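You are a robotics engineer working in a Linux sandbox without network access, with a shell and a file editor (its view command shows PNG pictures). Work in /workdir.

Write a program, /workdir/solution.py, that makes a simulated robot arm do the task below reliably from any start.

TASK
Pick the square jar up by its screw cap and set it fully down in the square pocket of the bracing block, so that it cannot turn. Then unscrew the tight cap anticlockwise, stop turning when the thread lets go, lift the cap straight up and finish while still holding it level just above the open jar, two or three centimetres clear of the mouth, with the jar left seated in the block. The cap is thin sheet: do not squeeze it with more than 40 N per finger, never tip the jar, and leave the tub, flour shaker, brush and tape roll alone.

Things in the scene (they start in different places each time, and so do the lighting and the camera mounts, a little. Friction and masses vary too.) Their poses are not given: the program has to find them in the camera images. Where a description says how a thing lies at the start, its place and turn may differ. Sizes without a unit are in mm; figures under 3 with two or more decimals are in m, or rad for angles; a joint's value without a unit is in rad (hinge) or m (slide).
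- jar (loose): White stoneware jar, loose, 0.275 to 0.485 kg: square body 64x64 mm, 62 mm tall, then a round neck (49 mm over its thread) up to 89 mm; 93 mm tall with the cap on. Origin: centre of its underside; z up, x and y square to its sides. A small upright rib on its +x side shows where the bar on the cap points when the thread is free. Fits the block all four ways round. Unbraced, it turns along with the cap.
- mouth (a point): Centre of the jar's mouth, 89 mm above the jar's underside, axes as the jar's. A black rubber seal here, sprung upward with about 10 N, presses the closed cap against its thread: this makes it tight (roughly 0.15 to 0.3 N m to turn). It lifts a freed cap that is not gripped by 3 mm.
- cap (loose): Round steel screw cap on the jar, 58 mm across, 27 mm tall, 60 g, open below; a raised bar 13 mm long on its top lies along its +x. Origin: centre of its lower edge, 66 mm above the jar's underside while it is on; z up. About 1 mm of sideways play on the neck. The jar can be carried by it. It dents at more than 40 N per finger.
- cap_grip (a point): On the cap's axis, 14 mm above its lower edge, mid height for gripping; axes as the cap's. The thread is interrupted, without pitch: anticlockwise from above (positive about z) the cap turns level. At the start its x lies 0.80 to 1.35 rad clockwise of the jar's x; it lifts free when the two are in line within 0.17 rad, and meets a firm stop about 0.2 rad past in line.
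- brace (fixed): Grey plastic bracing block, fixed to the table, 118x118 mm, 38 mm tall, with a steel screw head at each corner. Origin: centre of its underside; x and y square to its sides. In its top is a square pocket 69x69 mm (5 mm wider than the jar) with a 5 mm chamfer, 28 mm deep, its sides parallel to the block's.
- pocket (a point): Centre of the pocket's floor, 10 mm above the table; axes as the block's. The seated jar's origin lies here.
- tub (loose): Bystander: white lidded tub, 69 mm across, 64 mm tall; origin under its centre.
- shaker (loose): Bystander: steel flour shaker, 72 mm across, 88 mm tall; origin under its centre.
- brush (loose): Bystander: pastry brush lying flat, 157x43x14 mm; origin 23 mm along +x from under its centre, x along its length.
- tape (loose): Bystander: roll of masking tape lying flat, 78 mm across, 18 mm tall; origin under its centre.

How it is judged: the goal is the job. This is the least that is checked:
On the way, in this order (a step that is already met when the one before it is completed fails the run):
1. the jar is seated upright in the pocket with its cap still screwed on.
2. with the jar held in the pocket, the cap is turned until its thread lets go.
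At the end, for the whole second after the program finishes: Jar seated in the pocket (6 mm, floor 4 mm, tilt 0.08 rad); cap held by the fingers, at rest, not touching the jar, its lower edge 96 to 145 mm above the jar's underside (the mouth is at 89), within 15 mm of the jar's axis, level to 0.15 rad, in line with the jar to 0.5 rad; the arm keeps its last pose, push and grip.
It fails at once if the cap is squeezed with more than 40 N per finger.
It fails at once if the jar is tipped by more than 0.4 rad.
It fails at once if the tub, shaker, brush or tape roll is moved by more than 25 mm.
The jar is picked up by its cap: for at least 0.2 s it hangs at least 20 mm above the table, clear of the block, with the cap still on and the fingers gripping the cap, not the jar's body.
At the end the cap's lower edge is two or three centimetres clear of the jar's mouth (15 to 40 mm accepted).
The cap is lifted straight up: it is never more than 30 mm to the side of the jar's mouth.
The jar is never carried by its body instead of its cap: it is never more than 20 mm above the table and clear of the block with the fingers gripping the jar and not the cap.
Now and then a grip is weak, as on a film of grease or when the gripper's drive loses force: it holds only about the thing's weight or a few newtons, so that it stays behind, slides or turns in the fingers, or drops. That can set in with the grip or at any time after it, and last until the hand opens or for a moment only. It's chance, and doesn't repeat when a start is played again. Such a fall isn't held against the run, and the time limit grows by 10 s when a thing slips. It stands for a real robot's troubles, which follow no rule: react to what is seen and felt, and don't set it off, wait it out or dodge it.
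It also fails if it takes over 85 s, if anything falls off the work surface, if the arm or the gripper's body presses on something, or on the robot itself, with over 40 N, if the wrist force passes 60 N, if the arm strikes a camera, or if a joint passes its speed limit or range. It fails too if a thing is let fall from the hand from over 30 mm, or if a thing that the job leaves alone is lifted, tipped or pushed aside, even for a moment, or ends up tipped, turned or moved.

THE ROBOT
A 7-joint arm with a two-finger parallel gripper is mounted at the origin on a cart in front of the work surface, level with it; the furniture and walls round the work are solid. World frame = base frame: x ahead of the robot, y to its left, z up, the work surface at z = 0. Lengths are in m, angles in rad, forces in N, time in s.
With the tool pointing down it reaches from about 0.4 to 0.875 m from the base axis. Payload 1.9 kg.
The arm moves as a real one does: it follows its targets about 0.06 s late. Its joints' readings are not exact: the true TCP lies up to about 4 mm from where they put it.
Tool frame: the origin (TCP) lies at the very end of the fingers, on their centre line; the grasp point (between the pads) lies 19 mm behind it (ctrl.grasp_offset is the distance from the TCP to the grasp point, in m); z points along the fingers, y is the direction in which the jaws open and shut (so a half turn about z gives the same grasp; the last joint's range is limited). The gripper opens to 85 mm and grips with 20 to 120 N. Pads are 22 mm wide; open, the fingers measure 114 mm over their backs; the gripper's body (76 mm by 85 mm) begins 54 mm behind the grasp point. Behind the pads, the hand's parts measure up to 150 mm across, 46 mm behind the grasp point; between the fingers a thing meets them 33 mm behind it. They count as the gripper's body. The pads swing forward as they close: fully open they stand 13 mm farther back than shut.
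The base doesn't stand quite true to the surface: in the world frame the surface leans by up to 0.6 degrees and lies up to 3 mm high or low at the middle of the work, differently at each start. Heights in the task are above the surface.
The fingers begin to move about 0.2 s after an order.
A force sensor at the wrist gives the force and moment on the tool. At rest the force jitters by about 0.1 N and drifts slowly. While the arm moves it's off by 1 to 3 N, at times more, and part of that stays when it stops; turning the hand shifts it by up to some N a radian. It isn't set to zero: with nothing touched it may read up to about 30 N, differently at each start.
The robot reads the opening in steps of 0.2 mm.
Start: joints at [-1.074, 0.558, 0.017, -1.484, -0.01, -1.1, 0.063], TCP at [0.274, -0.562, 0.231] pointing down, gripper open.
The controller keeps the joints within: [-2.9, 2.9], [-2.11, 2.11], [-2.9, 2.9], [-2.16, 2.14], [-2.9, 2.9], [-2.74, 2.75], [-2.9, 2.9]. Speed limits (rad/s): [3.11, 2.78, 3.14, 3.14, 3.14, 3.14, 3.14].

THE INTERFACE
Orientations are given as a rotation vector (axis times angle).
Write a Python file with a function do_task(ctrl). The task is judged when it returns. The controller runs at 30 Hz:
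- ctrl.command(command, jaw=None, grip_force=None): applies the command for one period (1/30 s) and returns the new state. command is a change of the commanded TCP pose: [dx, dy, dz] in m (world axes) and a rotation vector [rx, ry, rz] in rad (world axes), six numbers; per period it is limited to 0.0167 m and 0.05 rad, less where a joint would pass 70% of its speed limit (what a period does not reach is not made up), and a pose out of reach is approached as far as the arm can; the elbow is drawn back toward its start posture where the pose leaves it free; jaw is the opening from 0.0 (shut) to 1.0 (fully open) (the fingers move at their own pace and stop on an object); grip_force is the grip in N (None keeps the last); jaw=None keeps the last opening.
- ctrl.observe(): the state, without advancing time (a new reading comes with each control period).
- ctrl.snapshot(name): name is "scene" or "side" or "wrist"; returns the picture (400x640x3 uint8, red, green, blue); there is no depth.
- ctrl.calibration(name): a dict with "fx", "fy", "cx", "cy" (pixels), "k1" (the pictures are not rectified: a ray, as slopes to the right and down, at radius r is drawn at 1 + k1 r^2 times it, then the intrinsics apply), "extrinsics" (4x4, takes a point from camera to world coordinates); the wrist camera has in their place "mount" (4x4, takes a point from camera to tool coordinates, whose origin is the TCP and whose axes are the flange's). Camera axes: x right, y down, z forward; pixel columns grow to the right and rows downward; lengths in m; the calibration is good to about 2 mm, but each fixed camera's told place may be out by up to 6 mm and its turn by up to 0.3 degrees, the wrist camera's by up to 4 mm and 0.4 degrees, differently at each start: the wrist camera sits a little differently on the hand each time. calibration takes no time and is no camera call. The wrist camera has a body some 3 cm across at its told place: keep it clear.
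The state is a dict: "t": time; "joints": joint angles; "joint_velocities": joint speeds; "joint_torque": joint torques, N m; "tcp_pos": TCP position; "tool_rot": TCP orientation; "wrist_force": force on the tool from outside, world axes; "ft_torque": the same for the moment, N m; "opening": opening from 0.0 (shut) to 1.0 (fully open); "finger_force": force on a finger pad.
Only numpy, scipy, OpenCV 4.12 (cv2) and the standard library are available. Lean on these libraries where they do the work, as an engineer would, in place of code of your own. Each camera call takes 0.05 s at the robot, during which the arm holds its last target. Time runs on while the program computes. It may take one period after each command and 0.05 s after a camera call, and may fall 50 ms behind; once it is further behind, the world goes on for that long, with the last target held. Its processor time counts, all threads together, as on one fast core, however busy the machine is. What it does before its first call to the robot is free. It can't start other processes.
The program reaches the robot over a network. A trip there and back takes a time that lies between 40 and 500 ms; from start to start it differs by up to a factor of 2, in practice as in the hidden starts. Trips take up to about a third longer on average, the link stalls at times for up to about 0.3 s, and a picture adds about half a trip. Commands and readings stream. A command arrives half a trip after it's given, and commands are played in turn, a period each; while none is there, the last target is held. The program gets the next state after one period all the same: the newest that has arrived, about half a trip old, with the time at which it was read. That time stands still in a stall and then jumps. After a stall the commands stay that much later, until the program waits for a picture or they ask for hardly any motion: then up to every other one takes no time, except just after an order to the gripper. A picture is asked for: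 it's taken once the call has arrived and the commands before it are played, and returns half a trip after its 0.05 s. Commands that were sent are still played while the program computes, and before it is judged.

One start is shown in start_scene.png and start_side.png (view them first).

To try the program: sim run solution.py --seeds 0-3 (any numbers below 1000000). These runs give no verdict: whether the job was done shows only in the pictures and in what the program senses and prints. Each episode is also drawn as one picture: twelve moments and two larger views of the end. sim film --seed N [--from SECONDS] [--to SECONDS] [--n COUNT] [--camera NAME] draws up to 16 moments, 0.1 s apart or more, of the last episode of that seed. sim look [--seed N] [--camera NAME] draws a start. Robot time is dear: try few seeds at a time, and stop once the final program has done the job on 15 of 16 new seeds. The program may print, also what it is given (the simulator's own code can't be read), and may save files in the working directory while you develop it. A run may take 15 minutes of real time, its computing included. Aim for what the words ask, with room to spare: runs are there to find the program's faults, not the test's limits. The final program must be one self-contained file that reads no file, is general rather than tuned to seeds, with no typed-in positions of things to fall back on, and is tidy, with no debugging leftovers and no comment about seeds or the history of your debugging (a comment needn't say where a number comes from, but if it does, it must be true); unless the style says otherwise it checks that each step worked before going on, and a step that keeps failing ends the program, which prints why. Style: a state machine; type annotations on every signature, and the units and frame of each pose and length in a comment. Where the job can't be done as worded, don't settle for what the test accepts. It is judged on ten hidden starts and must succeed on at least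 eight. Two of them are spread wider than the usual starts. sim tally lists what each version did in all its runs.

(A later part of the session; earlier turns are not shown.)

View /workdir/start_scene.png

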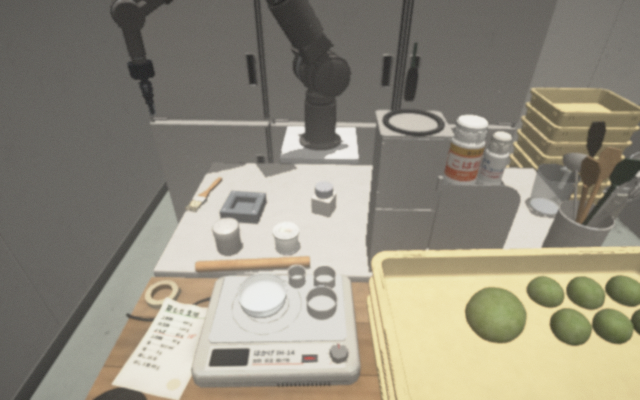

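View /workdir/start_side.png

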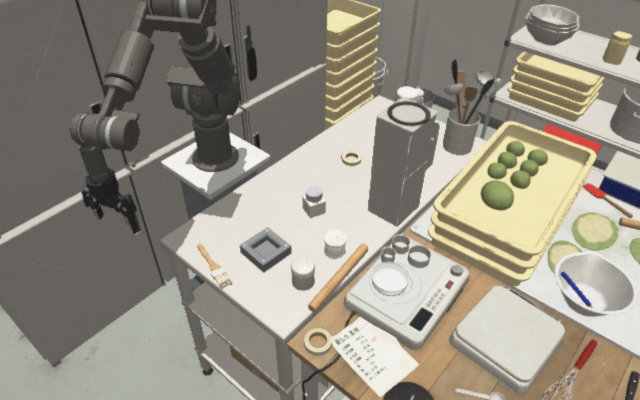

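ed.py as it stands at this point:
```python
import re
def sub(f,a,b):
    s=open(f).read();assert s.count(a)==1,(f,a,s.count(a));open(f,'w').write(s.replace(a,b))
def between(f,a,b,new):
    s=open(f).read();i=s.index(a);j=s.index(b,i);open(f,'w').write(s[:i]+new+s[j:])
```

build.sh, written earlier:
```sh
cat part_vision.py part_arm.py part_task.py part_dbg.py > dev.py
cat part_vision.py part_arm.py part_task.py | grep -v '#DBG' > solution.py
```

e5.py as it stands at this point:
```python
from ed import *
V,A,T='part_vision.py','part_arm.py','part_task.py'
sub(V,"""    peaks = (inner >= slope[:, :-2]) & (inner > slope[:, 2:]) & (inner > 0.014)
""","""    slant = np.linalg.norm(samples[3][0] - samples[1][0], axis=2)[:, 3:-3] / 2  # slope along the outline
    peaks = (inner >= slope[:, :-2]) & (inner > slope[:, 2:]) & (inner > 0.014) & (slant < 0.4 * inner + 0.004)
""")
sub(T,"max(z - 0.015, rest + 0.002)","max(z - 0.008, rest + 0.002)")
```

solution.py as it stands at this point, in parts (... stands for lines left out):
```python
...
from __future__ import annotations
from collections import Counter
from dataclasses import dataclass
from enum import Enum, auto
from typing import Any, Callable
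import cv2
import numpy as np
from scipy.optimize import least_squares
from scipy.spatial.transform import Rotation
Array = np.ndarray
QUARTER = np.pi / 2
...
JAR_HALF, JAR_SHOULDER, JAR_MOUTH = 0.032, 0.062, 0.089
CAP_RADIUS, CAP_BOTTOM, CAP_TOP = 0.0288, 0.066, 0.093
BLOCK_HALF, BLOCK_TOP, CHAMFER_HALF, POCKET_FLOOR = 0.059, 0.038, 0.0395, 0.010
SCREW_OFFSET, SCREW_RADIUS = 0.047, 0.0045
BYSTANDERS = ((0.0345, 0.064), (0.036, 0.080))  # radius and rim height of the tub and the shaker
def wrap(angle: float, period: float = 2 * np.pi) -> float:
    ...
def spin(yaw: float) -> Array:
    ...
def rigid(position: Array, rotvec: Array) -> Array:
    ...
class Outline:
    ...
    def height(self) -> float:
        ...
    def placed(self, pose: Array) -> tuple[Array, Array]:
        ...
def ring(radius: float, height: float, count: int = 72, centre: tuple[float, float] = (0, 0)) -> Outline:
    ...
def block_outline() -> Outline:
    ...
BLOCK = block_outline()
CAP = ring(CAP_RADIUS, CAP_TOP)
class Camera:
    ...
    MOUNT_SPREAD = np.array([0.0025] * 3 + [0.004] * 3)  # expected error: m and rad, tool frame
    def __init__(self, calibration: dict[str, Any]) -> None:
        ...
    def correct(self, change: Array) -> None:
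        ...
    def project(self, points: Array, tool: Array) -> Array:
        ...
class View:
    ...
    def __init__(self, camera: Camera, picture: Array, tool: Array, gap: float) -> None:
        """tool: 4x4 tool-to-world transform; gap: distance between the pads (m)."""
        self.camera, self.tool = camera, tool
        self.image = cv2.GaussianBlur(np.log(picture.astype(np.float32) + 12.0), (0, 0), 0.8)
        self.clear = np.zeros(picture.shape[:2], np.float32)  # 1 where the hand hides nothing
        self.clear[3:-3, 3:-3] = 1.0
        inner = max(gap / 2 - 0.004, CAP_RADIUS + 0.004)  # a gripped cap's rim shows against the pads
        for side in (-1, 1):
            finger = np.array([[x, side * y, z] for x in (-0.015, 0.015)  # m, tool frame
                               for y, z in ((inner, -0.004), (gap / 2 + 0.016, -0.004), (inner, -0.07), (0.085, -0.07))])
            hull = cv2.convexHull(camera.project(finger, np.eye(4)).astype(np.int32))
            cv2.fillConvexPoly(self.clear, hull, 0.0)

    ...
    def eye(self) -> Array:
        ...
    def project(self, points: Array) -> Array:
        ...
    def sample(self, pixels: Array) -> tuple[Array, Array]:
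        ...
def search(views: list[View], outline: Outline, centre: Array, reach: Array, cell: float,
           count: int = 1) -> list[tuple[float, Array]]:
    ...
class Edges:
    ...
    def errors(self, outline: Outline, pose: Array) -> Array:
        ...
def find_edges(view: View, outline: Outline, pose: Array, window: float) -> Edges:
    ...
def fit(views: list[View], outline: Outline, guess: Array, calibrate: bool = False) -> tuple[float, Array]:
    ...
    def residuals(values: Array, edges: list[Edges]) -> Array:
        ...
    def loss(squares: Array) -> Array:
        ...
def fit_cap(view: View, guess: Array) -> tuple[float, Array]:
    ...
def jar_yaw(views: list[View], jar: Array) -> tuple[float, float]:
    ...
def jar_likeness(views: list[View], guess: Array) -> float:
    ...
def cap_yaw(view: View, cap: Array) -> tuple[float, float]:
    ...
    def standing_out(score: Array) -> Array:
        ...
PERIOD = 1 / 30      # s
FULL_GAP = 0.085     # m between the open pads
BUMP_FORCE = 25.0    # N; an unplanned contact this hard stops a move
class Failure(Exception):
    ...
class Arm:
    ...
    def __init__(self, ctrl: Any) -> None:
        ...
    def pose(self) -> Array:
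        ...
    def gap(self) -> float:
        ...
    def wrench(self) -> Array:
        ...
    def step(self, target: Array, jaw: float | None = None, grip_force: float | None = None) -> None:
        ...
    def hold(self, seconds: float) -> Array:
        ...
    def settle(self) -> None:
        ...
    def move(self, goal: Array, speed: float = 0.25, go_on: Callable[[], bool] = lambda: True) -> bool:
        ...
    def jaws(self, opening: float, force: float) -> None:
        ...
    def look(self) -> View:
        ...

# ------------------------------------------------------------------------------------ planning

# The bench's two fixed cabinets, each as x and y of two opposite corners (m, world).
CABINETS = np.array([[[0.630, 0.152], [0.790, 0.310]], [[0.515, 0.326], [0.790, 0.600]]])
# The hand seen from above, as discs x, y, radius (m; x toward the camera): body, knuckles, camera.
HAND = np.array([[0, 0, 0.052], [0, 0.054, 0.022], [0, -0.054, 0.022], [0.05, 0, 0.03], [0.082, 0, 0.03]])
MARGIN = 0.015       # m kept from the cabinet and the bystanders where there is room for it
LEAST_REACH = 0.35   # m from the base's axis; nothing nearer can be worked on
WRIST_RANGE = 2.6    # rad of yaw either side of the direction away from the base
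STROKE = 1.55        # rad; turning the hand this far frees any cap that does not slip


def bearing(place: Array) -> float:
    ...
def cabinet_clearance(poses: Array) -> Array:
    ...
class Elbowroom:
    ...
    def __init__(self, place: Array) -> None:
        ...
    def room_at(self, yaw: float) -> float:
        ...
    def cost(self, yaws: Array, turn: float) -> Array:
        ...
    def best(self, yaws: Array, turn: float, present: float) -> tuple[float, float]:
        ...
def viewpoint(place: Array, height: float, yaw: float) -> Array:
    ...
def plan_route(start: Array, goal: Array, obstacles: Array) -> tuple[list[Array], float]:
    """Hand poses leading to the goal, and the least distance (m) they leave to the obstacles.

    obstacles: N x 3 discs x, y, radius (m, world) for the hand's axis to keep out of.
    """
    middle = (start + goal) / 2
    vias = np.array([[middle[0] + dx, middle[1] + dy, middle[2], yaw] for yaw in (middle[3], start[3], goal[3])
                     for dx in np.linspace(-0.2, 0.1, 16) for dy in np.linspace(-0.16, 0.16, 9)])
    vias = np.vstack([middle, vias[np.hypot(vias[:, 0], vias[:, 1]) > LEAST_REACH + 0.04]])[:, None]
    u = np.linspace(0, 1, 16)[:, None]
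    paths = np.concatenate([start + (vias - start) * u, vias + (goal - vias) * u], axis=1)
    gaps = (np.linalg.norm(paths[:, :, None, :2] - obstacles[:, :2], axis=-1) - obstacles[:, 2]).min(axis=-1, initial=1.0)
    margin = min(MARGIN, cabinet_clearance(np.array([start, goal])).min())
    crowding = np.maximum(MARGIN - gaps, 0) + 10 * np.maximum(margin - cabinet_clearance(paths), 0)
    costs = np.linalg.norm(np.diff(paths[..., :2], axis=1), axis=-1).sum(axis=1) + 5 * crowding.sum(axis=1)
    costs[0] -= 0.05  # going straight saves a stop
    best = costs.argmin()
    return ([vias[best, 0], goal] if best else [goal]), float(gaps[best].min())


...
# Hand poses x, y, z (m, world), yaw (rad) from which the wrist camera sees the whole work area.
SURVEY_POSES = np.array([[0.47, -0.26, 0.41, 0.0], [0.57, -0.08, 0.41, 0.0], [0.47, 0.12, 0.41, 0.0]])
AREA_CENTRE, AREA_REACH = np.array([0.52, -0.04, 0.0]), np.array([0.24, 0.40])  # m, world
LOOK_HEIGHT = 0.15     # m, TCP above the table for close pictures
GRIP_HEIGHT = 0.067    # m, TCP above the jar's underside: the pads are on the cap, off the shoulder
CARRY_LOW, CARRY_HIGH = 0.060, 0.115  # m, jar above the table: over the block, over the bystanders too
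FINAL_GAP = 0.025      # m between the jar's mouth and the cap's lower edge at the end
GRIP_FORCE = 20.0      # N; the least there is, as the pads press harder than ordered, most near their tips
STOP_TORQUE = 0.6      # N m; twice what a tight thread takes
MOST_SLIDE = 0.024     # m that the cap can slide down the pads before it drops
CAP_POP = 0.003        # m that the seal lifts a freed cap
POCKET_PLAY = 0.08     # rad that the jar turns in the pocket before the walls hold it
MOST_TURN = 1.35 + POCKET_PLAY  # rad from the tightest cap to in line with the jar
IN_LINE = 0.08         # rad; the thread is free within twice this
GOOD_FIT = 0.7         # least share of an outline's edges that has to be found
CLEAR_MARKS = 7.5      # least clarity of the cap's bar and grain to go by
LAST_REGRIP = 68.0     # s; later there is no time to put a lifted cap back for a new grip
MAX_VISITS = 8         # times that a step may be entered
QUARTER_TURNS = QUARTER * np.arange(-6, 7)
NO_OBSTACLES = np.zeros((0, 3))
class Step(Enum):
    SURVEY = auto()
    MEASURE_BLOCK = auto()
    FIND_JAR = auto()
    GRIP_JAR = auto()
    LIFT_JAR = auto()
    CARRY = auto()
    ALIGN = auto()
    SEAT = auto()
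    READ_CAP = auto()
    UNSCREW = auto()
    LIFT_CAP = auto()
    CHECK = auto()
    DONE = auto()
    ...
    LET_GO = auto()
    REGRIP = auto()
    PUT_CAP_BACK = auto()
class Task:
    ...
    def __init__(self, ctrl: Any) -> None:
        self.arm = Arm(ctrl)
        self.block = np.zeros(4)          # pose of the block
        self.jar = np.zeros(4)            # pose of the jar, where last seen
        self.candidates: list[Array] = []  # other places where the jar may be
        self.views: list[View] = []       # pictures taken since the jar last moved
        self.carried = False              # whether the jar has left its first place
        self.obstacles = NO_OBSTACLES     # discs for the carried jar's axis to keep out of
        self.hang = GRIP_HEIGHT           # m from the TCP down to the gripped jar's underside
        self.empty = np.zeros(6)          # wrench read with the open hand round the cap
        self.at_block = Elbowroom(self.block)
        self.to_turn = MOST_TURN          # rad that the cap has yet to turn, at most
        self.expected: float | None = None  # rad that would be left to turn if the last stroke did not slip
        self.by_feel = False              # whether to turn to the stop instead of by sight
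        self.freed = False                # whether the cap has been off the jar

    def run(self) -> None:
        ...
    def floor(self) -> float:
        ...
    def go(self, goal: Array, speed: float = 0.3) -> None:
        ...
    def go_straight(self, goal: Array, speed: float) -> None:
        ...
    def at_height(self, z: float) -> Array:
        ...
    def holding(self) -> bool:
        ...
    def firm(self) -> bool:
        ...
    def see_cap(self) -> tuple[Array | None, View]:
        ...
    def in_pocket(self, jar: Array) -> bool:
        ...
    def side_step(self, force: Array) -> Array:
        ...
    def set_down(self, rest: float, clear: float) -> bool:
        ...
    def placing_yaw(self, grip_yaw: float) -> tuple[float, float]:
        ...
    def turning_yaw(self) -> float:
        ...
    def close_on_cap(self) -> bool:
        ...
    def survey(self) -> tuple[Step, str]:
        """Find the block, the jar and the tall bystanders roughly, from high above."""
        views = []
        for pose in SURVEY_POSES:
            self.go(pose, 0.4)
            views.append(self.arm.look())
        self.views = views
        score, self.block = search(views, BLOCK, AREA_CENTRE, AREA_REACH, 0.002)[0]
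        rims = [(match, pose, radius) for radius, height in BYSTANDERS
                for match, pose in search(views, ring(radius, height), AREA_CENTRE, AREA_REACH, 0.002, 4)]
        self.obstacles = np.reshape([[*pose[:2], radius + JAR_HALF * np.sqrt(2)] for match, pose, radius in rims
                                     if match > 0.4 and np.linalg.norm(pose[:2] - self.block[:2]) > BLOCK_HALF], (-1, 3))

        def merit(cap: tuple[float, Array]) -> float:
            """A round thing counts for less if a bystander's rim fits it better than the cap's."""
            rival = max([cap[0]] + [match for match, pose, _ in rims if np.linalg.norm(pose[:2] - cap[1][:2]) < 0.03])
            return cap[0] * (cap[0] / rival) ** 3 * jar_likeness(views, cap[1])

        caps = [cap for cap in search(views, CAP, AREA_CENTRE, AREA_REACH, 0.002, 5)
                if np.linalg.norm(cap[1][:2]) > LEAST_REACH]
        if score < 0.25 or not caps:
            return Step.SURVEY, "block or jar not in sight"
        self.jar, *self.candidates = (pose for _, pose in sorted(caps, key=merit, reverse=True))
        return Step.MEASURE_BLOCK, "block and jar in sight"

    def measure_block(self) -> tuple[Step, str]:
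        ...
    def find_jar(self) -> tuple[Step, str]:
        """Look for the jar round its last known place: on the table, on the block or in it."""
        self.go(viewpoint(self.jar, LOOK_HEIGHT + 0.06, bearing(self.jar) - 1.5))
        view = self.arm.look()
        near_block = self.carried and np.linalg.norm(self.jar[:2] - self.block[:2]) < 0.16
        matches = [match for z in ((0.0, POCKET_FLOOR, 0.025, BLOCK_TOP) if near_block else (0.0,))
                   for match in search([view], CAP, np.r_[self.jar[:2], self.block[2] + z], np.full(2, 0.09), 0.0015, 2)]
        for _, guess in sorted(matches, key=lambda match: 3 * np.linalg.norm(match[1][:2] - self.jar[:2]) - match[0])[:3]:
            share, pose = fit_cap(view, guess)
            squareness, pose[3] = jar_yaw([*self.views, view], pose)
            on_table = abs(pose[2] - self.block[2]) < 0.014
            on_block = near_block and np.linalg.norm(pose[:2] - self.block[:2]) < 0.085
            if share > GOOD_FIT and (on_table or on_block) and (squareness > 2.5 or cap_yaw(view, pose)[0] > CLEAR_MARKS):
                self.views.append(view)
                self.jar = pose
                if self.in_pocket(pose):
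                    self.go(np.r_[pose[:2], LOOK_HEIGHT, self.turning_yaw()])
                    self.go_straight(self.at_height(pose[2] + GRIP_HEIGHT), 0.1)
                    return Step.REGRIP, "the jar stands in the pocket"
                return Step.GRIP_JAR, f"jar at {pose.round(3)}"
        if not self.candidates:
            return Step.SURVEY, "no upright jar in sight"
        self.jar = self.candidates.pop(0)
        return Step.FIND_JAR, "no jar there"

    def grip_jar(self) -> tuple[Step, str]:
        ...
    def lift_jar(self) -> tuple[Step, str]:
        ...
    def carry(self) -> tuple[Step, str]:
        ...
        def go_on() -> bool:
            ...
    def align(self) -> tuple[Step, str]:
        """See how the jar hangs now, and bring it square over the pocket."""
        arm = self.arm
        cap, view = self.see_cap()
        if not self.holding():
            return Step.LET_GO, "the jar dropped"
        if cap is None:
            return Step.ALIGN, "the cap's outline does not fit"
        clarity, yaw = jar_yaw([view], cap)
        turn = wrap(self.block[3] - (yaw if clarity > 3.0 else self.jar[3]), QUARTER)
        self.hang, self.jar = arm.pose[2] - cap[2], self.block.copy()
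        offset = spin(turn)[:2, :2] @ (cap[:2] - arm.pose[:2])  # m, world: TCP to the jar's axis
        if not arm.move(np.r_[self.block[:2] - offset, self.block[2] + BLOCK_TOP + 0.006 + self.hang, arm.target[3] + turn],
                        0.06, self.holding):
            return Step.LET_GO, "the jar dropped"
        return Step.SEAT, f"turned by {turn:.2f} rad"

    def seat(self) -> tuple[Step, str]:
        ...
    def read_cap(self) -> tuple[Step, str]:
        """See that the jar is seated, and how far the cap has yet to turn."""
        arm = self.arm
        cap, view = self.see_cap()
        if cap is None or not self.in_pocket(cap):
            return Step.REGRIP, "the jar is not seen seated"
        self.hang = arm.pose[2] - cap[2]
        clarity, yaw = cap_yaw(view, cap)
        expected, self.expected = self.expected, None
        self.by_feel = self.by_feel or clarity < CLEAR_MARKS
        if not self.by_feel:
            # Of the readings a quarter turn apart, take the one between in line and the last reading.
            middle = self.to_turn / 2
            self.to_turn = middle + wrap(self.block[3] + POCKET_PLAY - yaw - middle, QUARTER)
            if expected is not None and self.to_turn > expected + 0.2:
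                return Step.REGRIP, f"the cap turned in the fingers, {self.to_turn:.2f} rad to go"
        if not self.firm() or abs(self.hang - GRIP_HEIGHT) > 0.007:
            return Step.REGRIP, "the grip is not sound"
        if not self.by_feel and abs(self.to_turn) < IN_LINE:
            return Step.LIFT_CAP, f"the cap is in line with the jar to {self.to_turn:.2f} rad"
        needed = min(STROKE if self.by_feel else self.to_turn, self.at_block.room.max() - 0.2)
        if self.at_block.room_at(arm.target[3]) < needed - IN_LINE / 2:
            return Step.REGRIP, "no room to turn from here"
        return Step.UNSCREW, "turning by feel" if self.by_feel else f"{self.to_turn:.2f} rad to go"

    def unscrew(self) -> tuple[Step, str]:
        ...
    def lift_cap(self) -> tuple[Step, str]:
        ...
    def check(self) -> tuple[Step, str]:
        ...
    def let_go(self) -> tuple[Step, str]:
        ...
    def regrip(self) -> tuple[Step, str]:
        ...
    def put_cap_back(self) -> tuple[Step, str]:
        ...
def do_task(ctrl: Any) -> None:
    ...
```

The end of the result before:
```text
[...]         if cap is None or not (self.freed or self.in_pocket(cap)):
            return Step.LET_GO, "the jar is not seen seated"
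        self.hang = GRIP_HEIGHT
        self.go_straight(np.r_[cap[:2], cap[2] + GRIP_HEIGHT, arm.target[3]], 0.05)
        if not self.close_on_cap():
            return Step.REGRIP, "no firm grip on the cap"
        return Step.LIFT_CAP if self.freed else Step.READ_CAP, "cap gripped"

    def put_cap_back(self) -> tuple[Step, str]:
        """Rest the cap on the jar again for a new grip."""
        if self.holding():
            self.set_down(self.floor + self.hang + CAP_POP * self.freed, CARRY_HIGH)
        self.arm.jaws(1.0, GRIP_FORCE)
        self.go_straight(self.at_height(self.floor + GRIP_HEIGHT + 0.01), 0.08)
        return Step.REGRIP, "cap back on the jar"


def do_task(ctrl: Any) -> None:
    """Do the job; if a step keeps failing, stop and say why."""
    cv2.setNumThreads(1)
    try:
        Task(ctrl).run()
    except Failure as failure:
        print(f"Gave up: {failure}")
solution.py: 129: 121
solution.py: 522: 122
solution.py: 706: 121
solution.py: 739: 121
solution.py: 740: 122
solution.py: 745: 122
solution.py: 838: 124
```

```bash
cd /workdir; cat > e9.py <<'E'
from ed import *
V,A,T='part_vision.py','part_arm.py','part_task.py'
sub(T,"expected + 0.2:","expected + 0.07:")
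sub(T,"than ordered, most near their tips","than ordered")
sub(T,"""        self.hang, self.jar = arm.pose[2] - cap[2], self.block.copy()
""","""        if abs(arm.target[3] + turn - bearing(self.block)) > WRIST_RANGE + 0.2:
            turn -= np.sign(turn) * QUARTER
        self.hang, self.jar = arm.pose[2] - cap[2], self.block.copy()
""")
sub(T,"""        if not arm.move(np.r_[self.block[:2] - offset, self.block[2] + BLOCK_TOP + 0.006 + self.hang, arm.target[3] + turn],
                        0.06, self.holding):
""","""        over_rim = self.block[2] + BLOCK_TOP + 0.006 + self.hang        # m, world: TCP height
        if not arm.move(np.r_[self.block[:2] - offset, over_rim, arm.target[3] + turn], 0.06, self.holding):
""")
sub(T,"""    gaps = (np.linalg.norm(paths[:, :, None, :2] - obstacles[:, :2], axis=-1) - obstacles[:, 2]).min(axis=-1, initial=1.0)
""","""    distances = np.linalg.norm(paths[:, :, None, :2] - obstacles[:, :2], axis=-1)
    gaps = (distances - obstacles[:, 2]).min(axis=-1, initial=1.0)
""")
sub(T,"""        self.obstacles = np.reshape([[*pose[:2], radius + JAR_HALF * np.sqrt(2)] for match, pose, radius in rims
                                     if match > 0.4 and np.linalg.norm(pose[:2] - self.block[:2]) > BLOCK_HALF], (-1, 3))
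""","""        discs = [[*pose[:2], radius + JAR_HALF * np.sqrt(2)] for match, pose, radius in rims
                 if match > 0.4 and np.linalg.norm(pose[:2] - self.block[:2]) > BLOCK_HALF]
        self.obstacles = np.reshape(discs, (-1, 3))
""")
between(T,"        matches = [match for z in","            share, pose = fit_cap(view, guess)",'''        heights = self.block[2] + np.array([0.0, POCKET_FLOOR, 0.025, BLOCK_TOP] if near_block else [0.0])  # m, world
        matches = [match for z in heights
                   for match in search([view], CAP, np.r_[self.jar[:2], z], np.full(2, 0.09), 0.0015, 2)]
        matches.sort(key=lambda match: 3 * np.linalg.norm(match[1][:2] - self.jar[:2]) - match[0])
        for _, guess in matches[:3]:
''')
sub(T,"""            if share > GOOD_FIT and (on_table or on_block) and (squareness > 2.5 or cap_yaw(view, pose)[0] > CLEAR_MARKS):
""","""            recognised = squareness > 2.5 or cap_yaw(view, pose)[0] > CLEAR_MARKS
            if share > GOOD_FIT and recognised and (on_table or on_block):
""")
between(T,"        self.block = np.zeros(4)  ","    def run(",'''        self.block = np.zeros(4)               # pose of the block (m, rad, world)
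        self.at_block = Elbowroom(self.block)  # the yaws that the hand can take over it
        self.jar = np.zeros(4)                 # pose of the jar where last seen (m, rad, world)
        self.candidates: list[Array] = []      # other poses (m, rad, world) where the jar may be
        self.views: list[View] = []            # pictures taken since the jar last moved
        self.carried = False                   # whether the jar has left its first place
        self.obstacles = NO_OBSTACLES          # discs x, y, radius (m, world) to keep the jar's axis out of
        self.hang = GRIP_HEIGHT                # m from the TCP down to the gripped jar's underside
        self.empty = np.zeros(6)               # wrench (N, N m, world) with the open hand round the cap
        self.to_turn = MOST_TURN               # rad that the cap has yet to turn, at most
        self.expected: float | None = None     # rad that would be left if the last stroke did not slip
        self.by_feel = False                   # whether to turn to the stop instead of by sight
        self.freed = False                     # whether the cap has been off the jar

''')
sub(T,"kept from the cabinet and","kept from the cabinets and")
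sub(V,"""                               for y, z in ((inner, -0.004), (gap / 2 + 0.016, -0.004), (inner, -0.07), (0.085, -0.07))])
""","""                               for y, z in ((inner, -0.004), (gap / 2 + 0.016, -0.004),
                                            (inner, -0.07), (0.085, -0.07))])
""")
E
python3 e9.py; sh build.sh; awk 'length>120{print FILENAME": "FNR": "length}' solution.py; grep -n "DBG\|seed" solution.py; python3 -c "import solution"; sim run solution.py --seeds 200-207 > f1.txt; grep -vE "printed|SURVEY: start|MEASURE_BLOCK|drawn" f1.txt | cut -c1-125
```

```text
seed 200: ran (43.0 s, 1.21 s of it while the program computed)
  peaks (forces smoothed over 0.04 s; joint_speed as a share of its limit): {'wrist_N': 12.4, 'joint_speed': 0.34}
     13.7 s  FIND_JAR: block at [ 4.410e-01 -8.200e-02  1.000e-03  1.189e+00]
     16.2 s  GRIP_JAR: jar at [ 0.545  0.172  0.    -0.524]
     21.1 s  LIFT_JAR: cap gripped
     23.0 s  CARRY: the jar hangs from the cap, 4.1 N
     25.1 s  ALIGN: over the pocket
     26.7 s  SEAT: turned by -0.01 rad
     31.9 s  READ_CAP: the jar rests on the pocket's floor
     32.6 s  UNSCREW: 1.41 rad to go
     36.0 s  READ_CAP: turned by 1.41 rad
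     36.7 s  LIFT_CAP: the cap is in line with the jar to -0.00 rad
     40.1 s  CHECK: cap lifted
     41.5 s  DONE: the cap is held 27 mm above the mouth
seed 201: ran (47.26 s, 1.24 s of it while the program computed)
  peaks (forces smoothed over 0.04 s; joint_speed as a share of its limit): {'wrist_N': 16.63, 'joint_speed': 0.35}
     16.3 s  FIND_JAR: block at [ 0.528 -0.253 -0.004  0.103]
     20.0 s  GRIP_JAR: jar at [ 0.463  0.171 -0.004 -0.087]
     24.7 s  LIFT_JAR: cap gripped
     26.8 s  CARRY: the jar hangs from the cap, 3.4 N
     30.0 s  ALIGN: over the pocket
     31.5 s  SEAT: turned by 0.05 rad
     36.9 s  READ_CAP: the jar rests on the pocket's floor
     37.5 s  UNSCREW: 1.34 rad to go
     40.8 s  READ_CAP: turned by 1.34 rad
     41.5 s  LIFT_CAP: the cap is in line with the jar to 0.01 rad
     44.5 s  CHECK: cap lifted
     45.7 s  DONE: the cap is held 27 mm above the mouth
seed 202: ran (46.48 s, 1.28 s of it while the program computed)
  peaks (forces smoothed over 0.04 s; joint_speed as a share of its limit): {'wrist_N': 10.7, 'joint_speed': 0.32}
     15.5 s  FIND_JAR: block at [ 0.382 -0.17  -0.003  0.225]
     18.6 s  GRIP_JAR: jar at [ 0.482  0.149 -0.004 -0.262]
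     23.7 s  LIFT_JAR: cap gripped
     25.9 s  CARRY: the jar hangs from the cap, 4.1 N
     28.4 s  ALIGN: over the pocket
     30.1 s  SEAT: turned by 0.02 rad
     35.9 s  READ_CAP: the jar rests on the pocket's floor
     36.7 s  UNSCREW: 1.13 rad to go
     39.6 s  READ_CAP: turned by 1.13 rad
     40.4 s  LIFT_CAP: the cap is in line with the jar to 0.01 rad
     43.5 s  CHECK: cap lifted
     44.9 s  DONE: the cap is held 26 mm above the mouth
seed 203: ran (47.3 s, 1.35 s of it while the program computed)
  peaks (forces smoothed over 0.04 s; joint_speed as a share of its limit): {'wrist_N': 15.94, 'joint_speed': 0.36}
     17.0 s  FIND_JAR: block at [ 5.630e-01 -2.430e-01  1.000e-03  1.246e+00]
     20.3 s  GRIP_JAR: jar at [ 0.514  0.122 -0.003 -0.384]
     25.2 s  LIFT_JAR: cap gripped
     27.6 s  CARRY: the jar hangs from the cap, 4.1 N
     30.4 s  ALIGN: over the pocket
     31.9 s  SEAT: turned by 0.01 rad
     37.0 s  READ_CAP: the jar rests on the pocket's floor
     37.6 s  UNSCREW: 1.01 rad to go
     40.3 s  READ_CAP: turned by 1.01 rad
     41.1 s  LIFT_CAP: the cap is in line with the jar to -0.00 rad
     44.2 s  CHECK: cap lifted
     45.7 s  DONE: the cap is held 27 mm above the mouth
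seed 204: ran (45.45 s, 1.57 s of it while the program computed)
  peaks (forces smoothed over 0.04 s; joint_speed as a share of its limit): {'wrist_N': 14.59, 'joint_speed': 0.35}
     15.2 s  FIND_JAR: block at [ 0.503 -0.052  0.003  1.244]
     18.3 s  GRIP_JAR: jar at [0.566 0.113 0.002 0.262]
     23.2 s  LIFT_JAR: cap gripped
     25.3 s  CARRY: the jar hangs from the cap, 5.2 N
     26.7 s  ALIGN: over the pocket
     28.4 s  SEAT: turned by 0.00 rad
     34.4 s  READ_CAP: the jar rests on the pocket's floor
     35.0 s  UNSCREW: 1.36 rad to go
     38.4 s  READ_CAP: turned by 1.36 rad
     39.2 s  LIFT_CAP: the cap is in line with the jar to -0.00 rad
     42.4 s  CHECK: cap lifted
     43.8 s  DONE: the cap is held 27 mm above the mouth
seed 205: ran (45.18 s, 1.27 s of it while the program computed)
  peaks (forces smoothed over 0.04 s; joint_speed as a share of its limit): {'wrist_N': 17.43, 'joint_speed': 0.36}
     15.0 s  FIND_JAR: block at [ 0.547 -0.297  0.003  1.195]
     18.6 s  GRIP_JAR: jar at [0.526 0.119 0.001 0.471]
     23.2 s  LIFT_JAR: cap gripped
     25.5 s  CARRY: the jar hangs from the cap, 3.4 N
     28.7 s  ALIGN: over the pocket
     30.0 s  SEAT: turned by 0.01 rad
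     34.8 s  READ_CAP: the jar rests on the pocket's floor
     35.4 s  UNSCREW: 1.17 rad to go
     38.4 s  READ_CAP: turned by 1.17 rad
     39.5 s  LIFT_CAP: the cap is in line with the jar to 0.00 rad
     42.7 s  CHECK: cap lifted
     43.6 s  DONE: the cap is held 27 mm above the mouth
seed 206: ran (39.57 s, 1.45 s of it while the program computed)
  peaks (forces smoothed over 0.04 s; joint_speed as a share of its limit): {'wrist_N': 12.16, 'joint_speed': 0.34}
     14.3 s  FIND_JAR: block at [ 0.433 -0.136 -0.003  1.361]
     16.7 s  GRIP_JAR: jar at [ 0.507  0.002 -0.005  0.768]
     21.0 s  LIFT_JAR: cap gripped
     22.9 s  CARRY: the jar hangs from the cap, 4.3 N
     24.1 s  ALIGN: over the pocket
     25.4 s  SEAT: turned by -0.00 rad
     30.8 s  READ_CAP: the jar rests on the pocket's floor
     31.3 s  UNSCREW: 0.94 rad to go
     33.6 s  READ_CAP: turned by 0.94 rad
     34.3 s  LIFT_CAP: the cap is in line with the jar to -0.01 rad
     37.1 s  CHECK: cap lifted
     38.0 s  DONE: the cap is held 27 mm above the mouth
seed 207: ran (41.96 s, 1.4 s of it while the program computed)
  peaks (forces smoothed over 0.04 s; joint_speed as a share of its limit): {'wrist_N': 13.08, 'joint_speed': 0.35}
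     14.2 s  FIND_JAR: block at [ 0.454 -0.137  0.004  0.087]
     17.2 s  GRIP_JAR: jar at [0.603 0.153 0.001 0.052]
     21.8 s  LIFT_JAR: cap gripped
     23.8 s  CARRY: the jar hangs from the cap, 3.1 N
     26.2 s  ALIGN: over the pocket
     27.6 s  SEAT: turned by -0.00 rad
     32.1 s  READ_CAP: the jar rests on the pocket's floor
     32.6 s  UNSCREW: 1.09 rad to go
     35.4 s  READ_CAP: turned by 1.09 rad
     36.2 s  LIFT_CAP: the cap is in line with the jar to -0.01 rad
     39.4 s  CHECK: cap lifted
     40.5 s  DONE: the cap is held 27 mm above the mouth
8 run
```

```bash
cd /workdir; sim film --seed 207 --from 18.5 --to 24.5 --n 6 --camera wrist; sim film --seed 207 --from 18.5 --to 24.5 --n 6 --camera side; ls -t pics | head -3; python3 -c "
import cv2,glob,os,numpy as np
f=sorted(glob.glob('pics/part_*_207.png'));im=[cv2.imread(x) for x in f];print([i.shape for i in im]);cv2.imwrite('m.png',cv2.resize(np.vstack(im),None,fx=1.5,fy=1.5,interpolation=cv2.INTER_CUBIC))"; sim run solution.py --seeds 208-215 > f2.txt; grep -vE "printed|SURVEY: start|MEASURE_BLOCK|drawn" f2.txt | cut -c1-125
```

View /workdir/m.png

```text
picture: /workdir/pics/part_3_207.png
picture: /workdir/pics/part_4_207.png
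part_4_207.png
part_3_207.png
film_35_207.png
[(600, 1200, 3), (600, 1200, 3)]
seed 208: ran (47.11 s, 1.61 s of it while the program computed)
  peaks (forces smoothed over 0.04 s; joint_speed as a share of its limit): {'wrist_N': 17.55, 'joint_speed': 0.36}
     15.5 s  FIND_JAR: block at [ 0.542 -0.236  0.003  0.052]
     19.1 s  GRIP_JAR: jar at [0.56  0.174 0.004 0.314]
     25.1 s  LIFT_JAR: cap gripped
     27.1 s  CARRY: the jar hangs from the cap, 4.8 N
     30.2 s  ALIGN: over the pocket
     31.8 s  SEAT: turned by -0.00 rad
     36.5 s  READ_CAP: the jar rests on the pocket's floor
     37.1 s  UNSCREW: 1.41 rad to go
     40.6 s  READ_CAP: turned by 1.41 rad
     41.4 s  LIFT_CAP: the cap is in line with the jar to 0.01 rad
     44.5 s  CHECK: cap lifted
     45.6 s  DONE: the cap is held 27 mm above the mouth
seed 209: ran (44.65 s, 1.38 s of it while the program computed)
  peaks (forces smoothed over 0.04 s; joint_speed as a share of its limit): {'wrist_N': 13.88, 'joint_speed': 0.35}
     14.8 s  FIND_JAR: block at [0.498 0.108 0.004 0.984]
     17.9 s  GRIP_JAR: jar at [ 0.503 -0.218  0.003  0.087]
     22.6 s  LIFT_JAR: cap gripped
     24.7 s  CARRY: the jar hangs from the cap, 4.8 N
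     27.2 s  ALIGN: over the pocket
     28.9 s  SEAT: turned by 0.01 rad
     34.1 s  READ_CAP: the jar rests on the pocket's floor
     34.7 s  UNSCREW: 1.40 rad to go
     38.1 s  READ_CAP: turned by 1.40 rad
     38.8 s  LIFT_CAP: the cap is in line with the jar to -0.00 rad
     41.8 s  CHECK: cap lifted
     43.0 s  DONE: the cap is held 27 mm above the mouth
seed 210: ran (40.48 s, 1.34 s of it while the program computed)
  peaks (forces smoothed over 0.04 s; joint_speed as a share of its limit): {'wrist_N': 13.38, 'joint_speed': 0.35}
     14.7 s  FIND_JAR: block at [ 0.501  0.032 -0.     0.144]
     17.0 s  GRIP_JAR: jar at [ 0.404 -0.165 -0.001  0.244]
     21.5 s  LIFT_JAR: cap gripped
     23.4 s  CARRY: the jar hangs from the cap, 3.5 N
     25.1 s  ALIGN: over the pocket
     26.6 s  SEAT: turned by 0.00 rad
     31.5 s  READ_CAP: the jar rests on the pocket's floor
     32.1 s  UNSCREW: 0.92 rad to go
     34.4 s  READ_CAP: turned by 0.92 rad
     35.1 s  LIFT_CAP: the cap is in line with the jar to -0.00 rad
     38.0 s  CHECK: cap lifted
     38.9 s  DONE: the cap is held 27 mm above the mouth
seed 211: ran (50.76 s, 1.39 s of it while the program computed)
  peaks (forces smoothed over 0.04 s; joint_speed as a share of its limit): {'wrist_N': 14.38, 'joint_speed': 0.35}
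     17.6 s  FIND_JAR: block at [ 0.578 -0.203 -0.     0.165]
     21.4 s  GRIP_JAR: jar at [ 0.405  0.178 -0.001 -0.349]
     26.5 s  LIFT_JAR: cap gripped
     28.9 s  CARRY: the jar hangs from the cap, 5.5 N
     32.1 s  ALIGN: over the pocket
     33.8 s  SEAT: turned by 0.01 rad
     39.7 s  READ_CAP: the jar rests on the pocket's floor
     40.4 s  UNSCREW: 1.15 rad to go
     43.7 s  READ_CAP: turned by 1.15 rad
     44.7 s  LIFT_CAP: the cap is in line with the jar to 0.00 rad
     47.8 s  CHECK: cap lifted
     49.0 s  DONE: the cap is held 27 mm above the mouth
seed 212: ran (46.86 s, 1.37 s of it while the program computed)
  peaks (forces smoothed over 0.04 s; joint_speed as a share of its limit): {'wrist_N': 13.7, 'joint_speed': 0.34}
     14.7 s  FIND_JAR: block at [0.431 0.132 0.004 0.347]
     18.3 s  GRIP_JAR: jar at [ 0.46  -0.219  0.004  0.244]
     23.8 s  LIFT_JAR: cap gripped
     26.1 s  CARRY: the jar hangs from the cap, 4.7 N
     28.7 s  ALIGN: over the pocket
     30.5 s  SEAT: turned by -0.00 rad
     36.0 s  READ_CAP: the jar rests on the pocket's floor
     36.6 s  UNSCREW: 1.12 rad to go
     39.7 s  READ_CAP: turned by 1.12 rad
     40.5 s  LIFT_CAP: the cap is in line with the jar to -0.01 rad
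     43.8 s  CHECK: cap lifted
     45.2 s  DONE: the cap is held 27 mm above the mouth
seed 213: ran (44.59 s, 1.41 s of it while the program computed)
  peaks (forces smoothed over 0.04 s; joint_speed as a share of its limit): {'wrist_N': 19.9, 'joint_speed': 0.35}
     15.1 s  FIND_JAR: block at [0.519 0.225 0.003 1.442]
     18.1 s  GRIP_JAR: jar at [ 0.508 -0.095  0.    -0.105]
     23.1 s  LIFT_JAR: cap gripped
     25.2 s  CARRY: the jar hangs from the cap, 3.6 N
     27.6 s  ALIGN: over the pocket
     29.0 s  SEAT: turned by 0.01 rad
     34.0 s  READ_CAP: the jar rests on the pocket's floor
     34.6 s  UNSCREW: 1.26 rad to go
     37.7 s  READ_CAP: turned by 1.26 rad
     38.7 s  LIFT_CAP: the cap is in line with the jar to -0.01 rad
     41.8 s  CHECK: cap lifted
     43.0 s  DONE: the cap is held 27 mm above the mouth
seed 214: ran (47.21 s, 1.31 s of it while the program computed)
  peaks (forces smoothed over 0.04 s; joint_speed as a share of its limit): {'wrist_N': 12.83, 'joint_speed': 0.35}
     14.8 s  FIND_JAR: block at [ 0.438 -0.208 -0.001  0.481]
     17.8 s  GRIP_JAR: jar at [ 0.586  0.034 -0.     0.367]
     23.8 s  GRIP_JAR: the grip is weak
     28.0 s  LIFT_JAR: cap gripped
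     30.0 s  CARRY: the jar hangs from the cap, 5.3 N
     32.1 s  ALIGN: over the pocket
     33.4 s  SEAT: turned by 0.04 rad
     37.9 s  READ_CAP: the jar rests on the pocket's floor
     38.4 s  UNSCREW: 0.93 rad to go
     40.8 s  READ_CAP: turned by 0.93 rad
     41.5 s  LIFT_CAP: the cap is in line with the jar to 0.00 rad
     44.5 s  CHECK: cap lifted
     45.6 s  DONE: the cap is held 27 mm above the mouth
seed 215: ran (47.41 s, 1.52 s of it while the program computed)
  peaks (forces smoothed over 0.04 s; joint_speed as a share of its limit): {'wrist_N': 19.79, 'joint_speed': 0.36}
     16.3 s  FIND_JAR: block at [ 0.564 -0.203  0.     0.423]
     19.5 s  GRIP_JAR: jar at [ 0.551 -0.002 -0.002 -0.349]
     24.5 s  LIFT_JAR: cap gripped
     26.6 s  CARRY: the jar hangs from the cap, 3.8 N
     28.2 s  ALIGN: over the pocket
     29.8 s  SEAT: turned by 0.07 rad
     36.9 s  READ_CAP: the jar rests on the pocket's floor
     37.5 s  UNSCREW: 1.24 rad to go
     40.7 s  READ_CAP: turned by 1.24 rad
     41.5 s  LIFT_CAP: the cap is in line with the jar to -0.00 rad
     44.6 s  CHECK: cap lifted
     45.8 s  DONE: the cap is held 27 mm above the mouth
8 run
```

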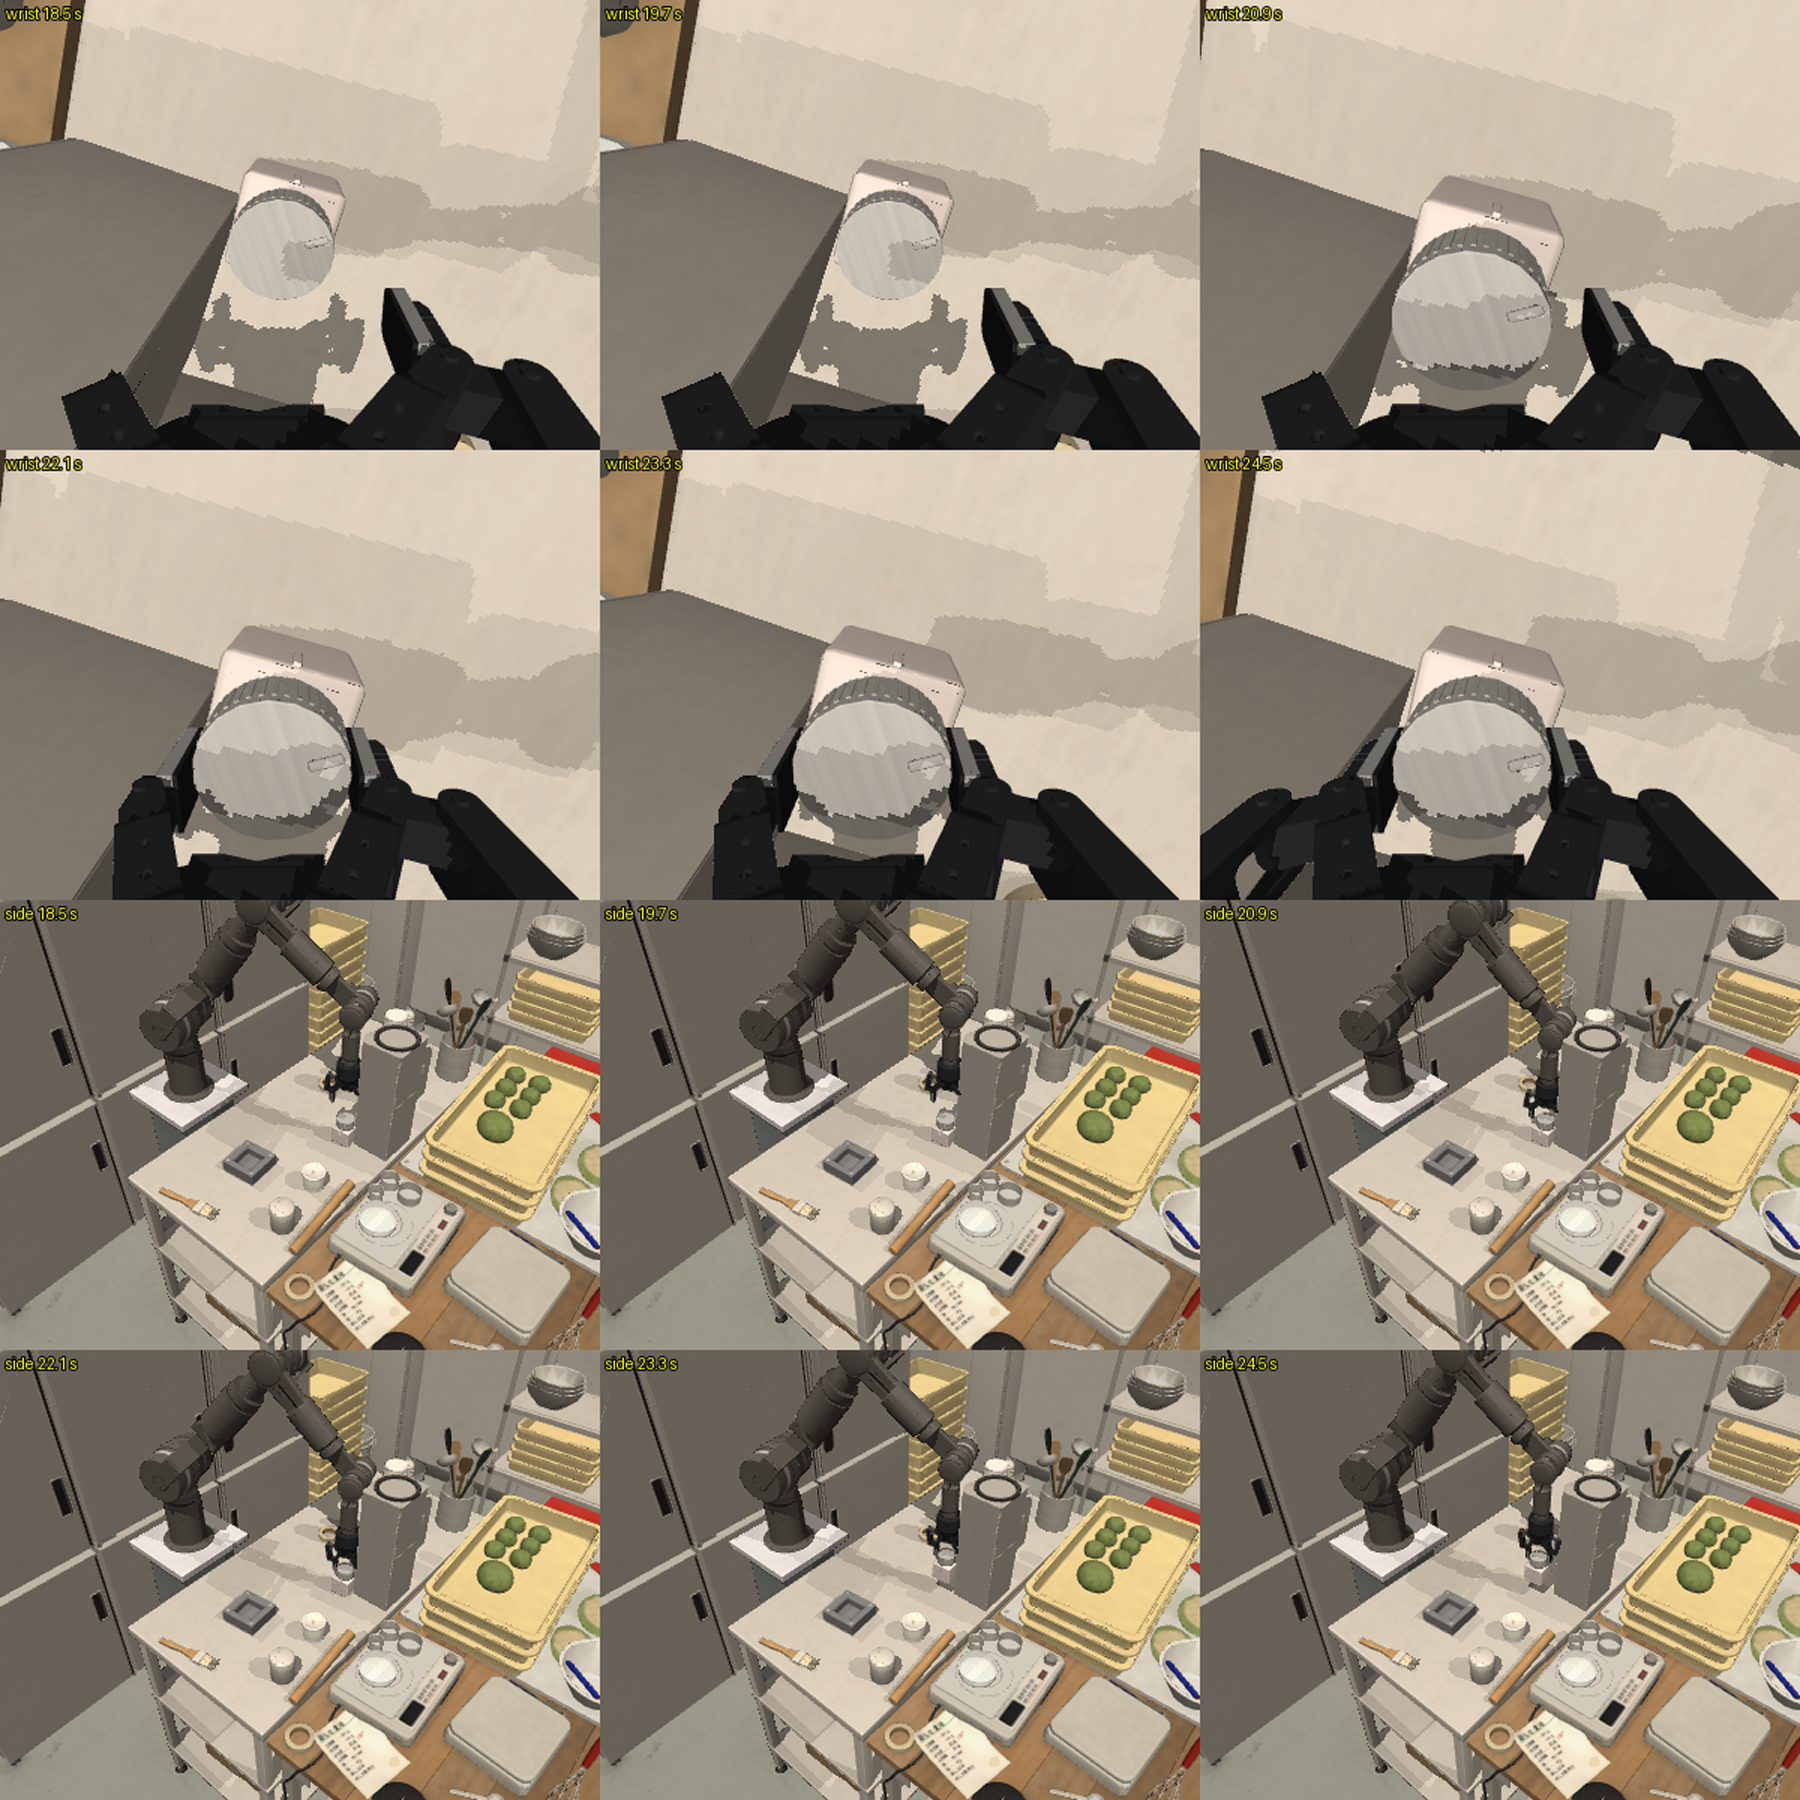

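```bash
cd /workdir; python3 -c "
import cv2,glob,numpy as np
o=[]
for s in range(200,216):
    a=cv2.imread(sorted(glob.glob(f'pics/film_*_{s}.png'))[-1]);w=cv2.resize(a[675:,100:500],(230,259));d=cv2.resize(a[675+170:675+380,600+170:600+400],(250,259),interpolation=cv2.INTER_CUBIC)
    t=np.hstack([w,d]);cv2.putText(t,str(s),(5,20),0,.7,(0,0,255),2);o.append(t)
cv2.imwrite('m.png',np.vstack([np.hstack(o[i:i+4]) for i in range(0,16,4)]))"; sim tally | tail -25; grep -n "^import\|^from\|open(" solution.py
```

View /workdir/m.png

```text
versions 1-1: 1 runs
version 2, probe1.py: 1 runs, on seeds 1; peak wrist force 2 N, highest fall 0 mm, largest shift of a thing to be left alone 0 mm
version 3, dev.py: 1 runs, on seeds 1; peak wrist force 35 N, highest fall 0 mm, largest shift of a thing to be left alone 0 mm
version 4, dev.py: 2 runs, on seeds 6,20; peak wrist force 23 N, highest fall 4 mm, largest shift of a thing to be left alone 0 mm
version 5, dev.py: 3 runs, on seeds 11,14-15; peak wrist force 21 N, highest fall 0 mm, largest shift of a thing to be left alone 0 mm
version 6, dev.py: 6 runs, on seeds 2-3,9,16,23-24; peak wrist force 29 N, highest fall 1 mm, largest shift of a thing to be left alone 0 mm
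version 7, dev.py: 1 runs, on seeds 2; peak wrist force 20 N, highest fall 0 mm, largest shift of a thing to be left alone 0 mm
version 8, inj.py: 1 runs, on seeds 30; peak wrist force 14 N, highest fall 9 mm, largest shift of a thing to be left alone 0 mm
version 9, inj.py: 1 runs, on seeds 31; peak wrist force 8 N, highest fall 32 mm, largest shift of a thing to be left alone 0 mm
version 10, inj.py: 1 runs, on seeds 31; peak wrist force 17 N, highest fall 30 mm, largest shift of a thing to be left alone 0 mm
version 11, inj.py: 1 runs, on seeds 32; peak wrist force 17 N, highest fall 0 mm, largest shift of a thing to be left alone 0 mm
version 12, dev.py: 8 runs, on seeds 100-107; peak wrist force 19 N, highest fall 1 mm, largest shift of a thing to be left alone 0 mm
version 13, solution.py as it stands: 16 runs, on seeds 200-215; peak wrist force 20 N, highest fall 0 mm, largest shift of a thing to be left alone 0 mm
7:from __future__ import annotations
9:from collections import Counter
10:from dataclasses import dataclass
11:from enum import Enum, auto
12:from typing import Any, Callable
14:import cv2
15:import numpy as np
16:from scipy.optimize import least_squares
17:from scipy.spatial.transform import Rotation
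```

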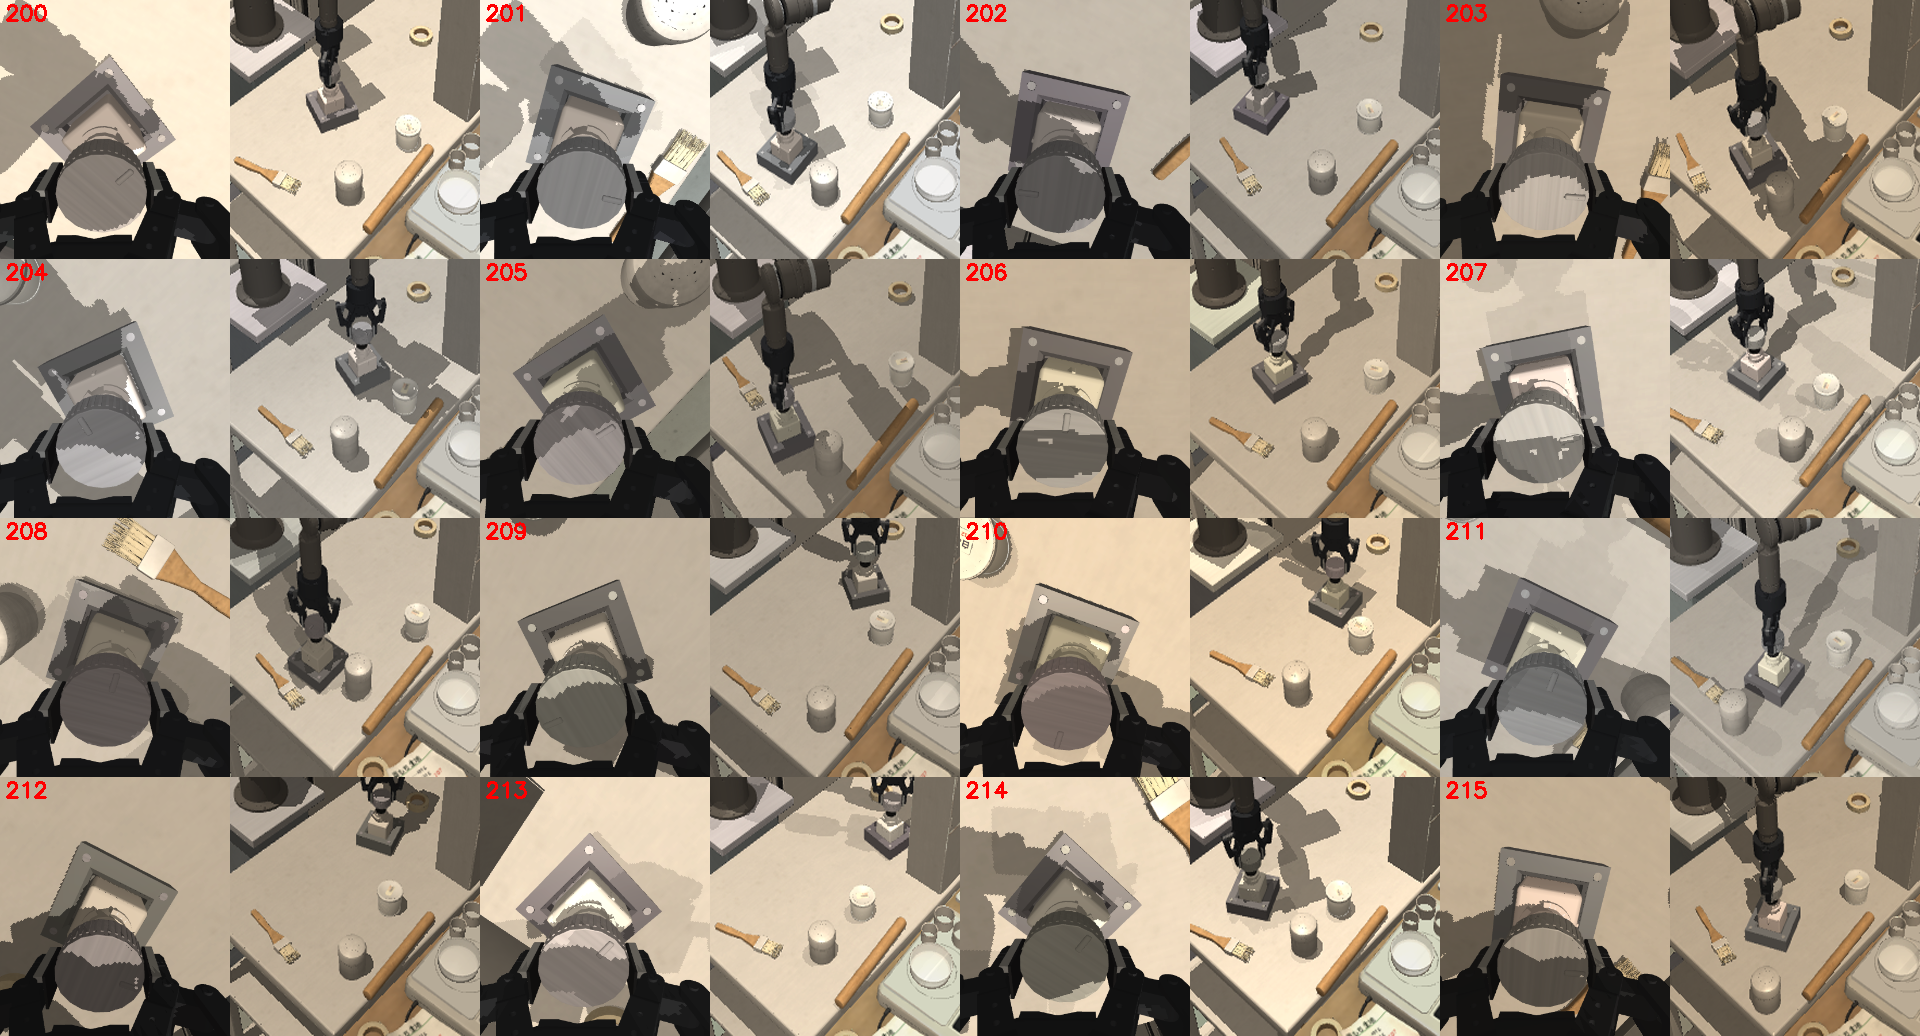

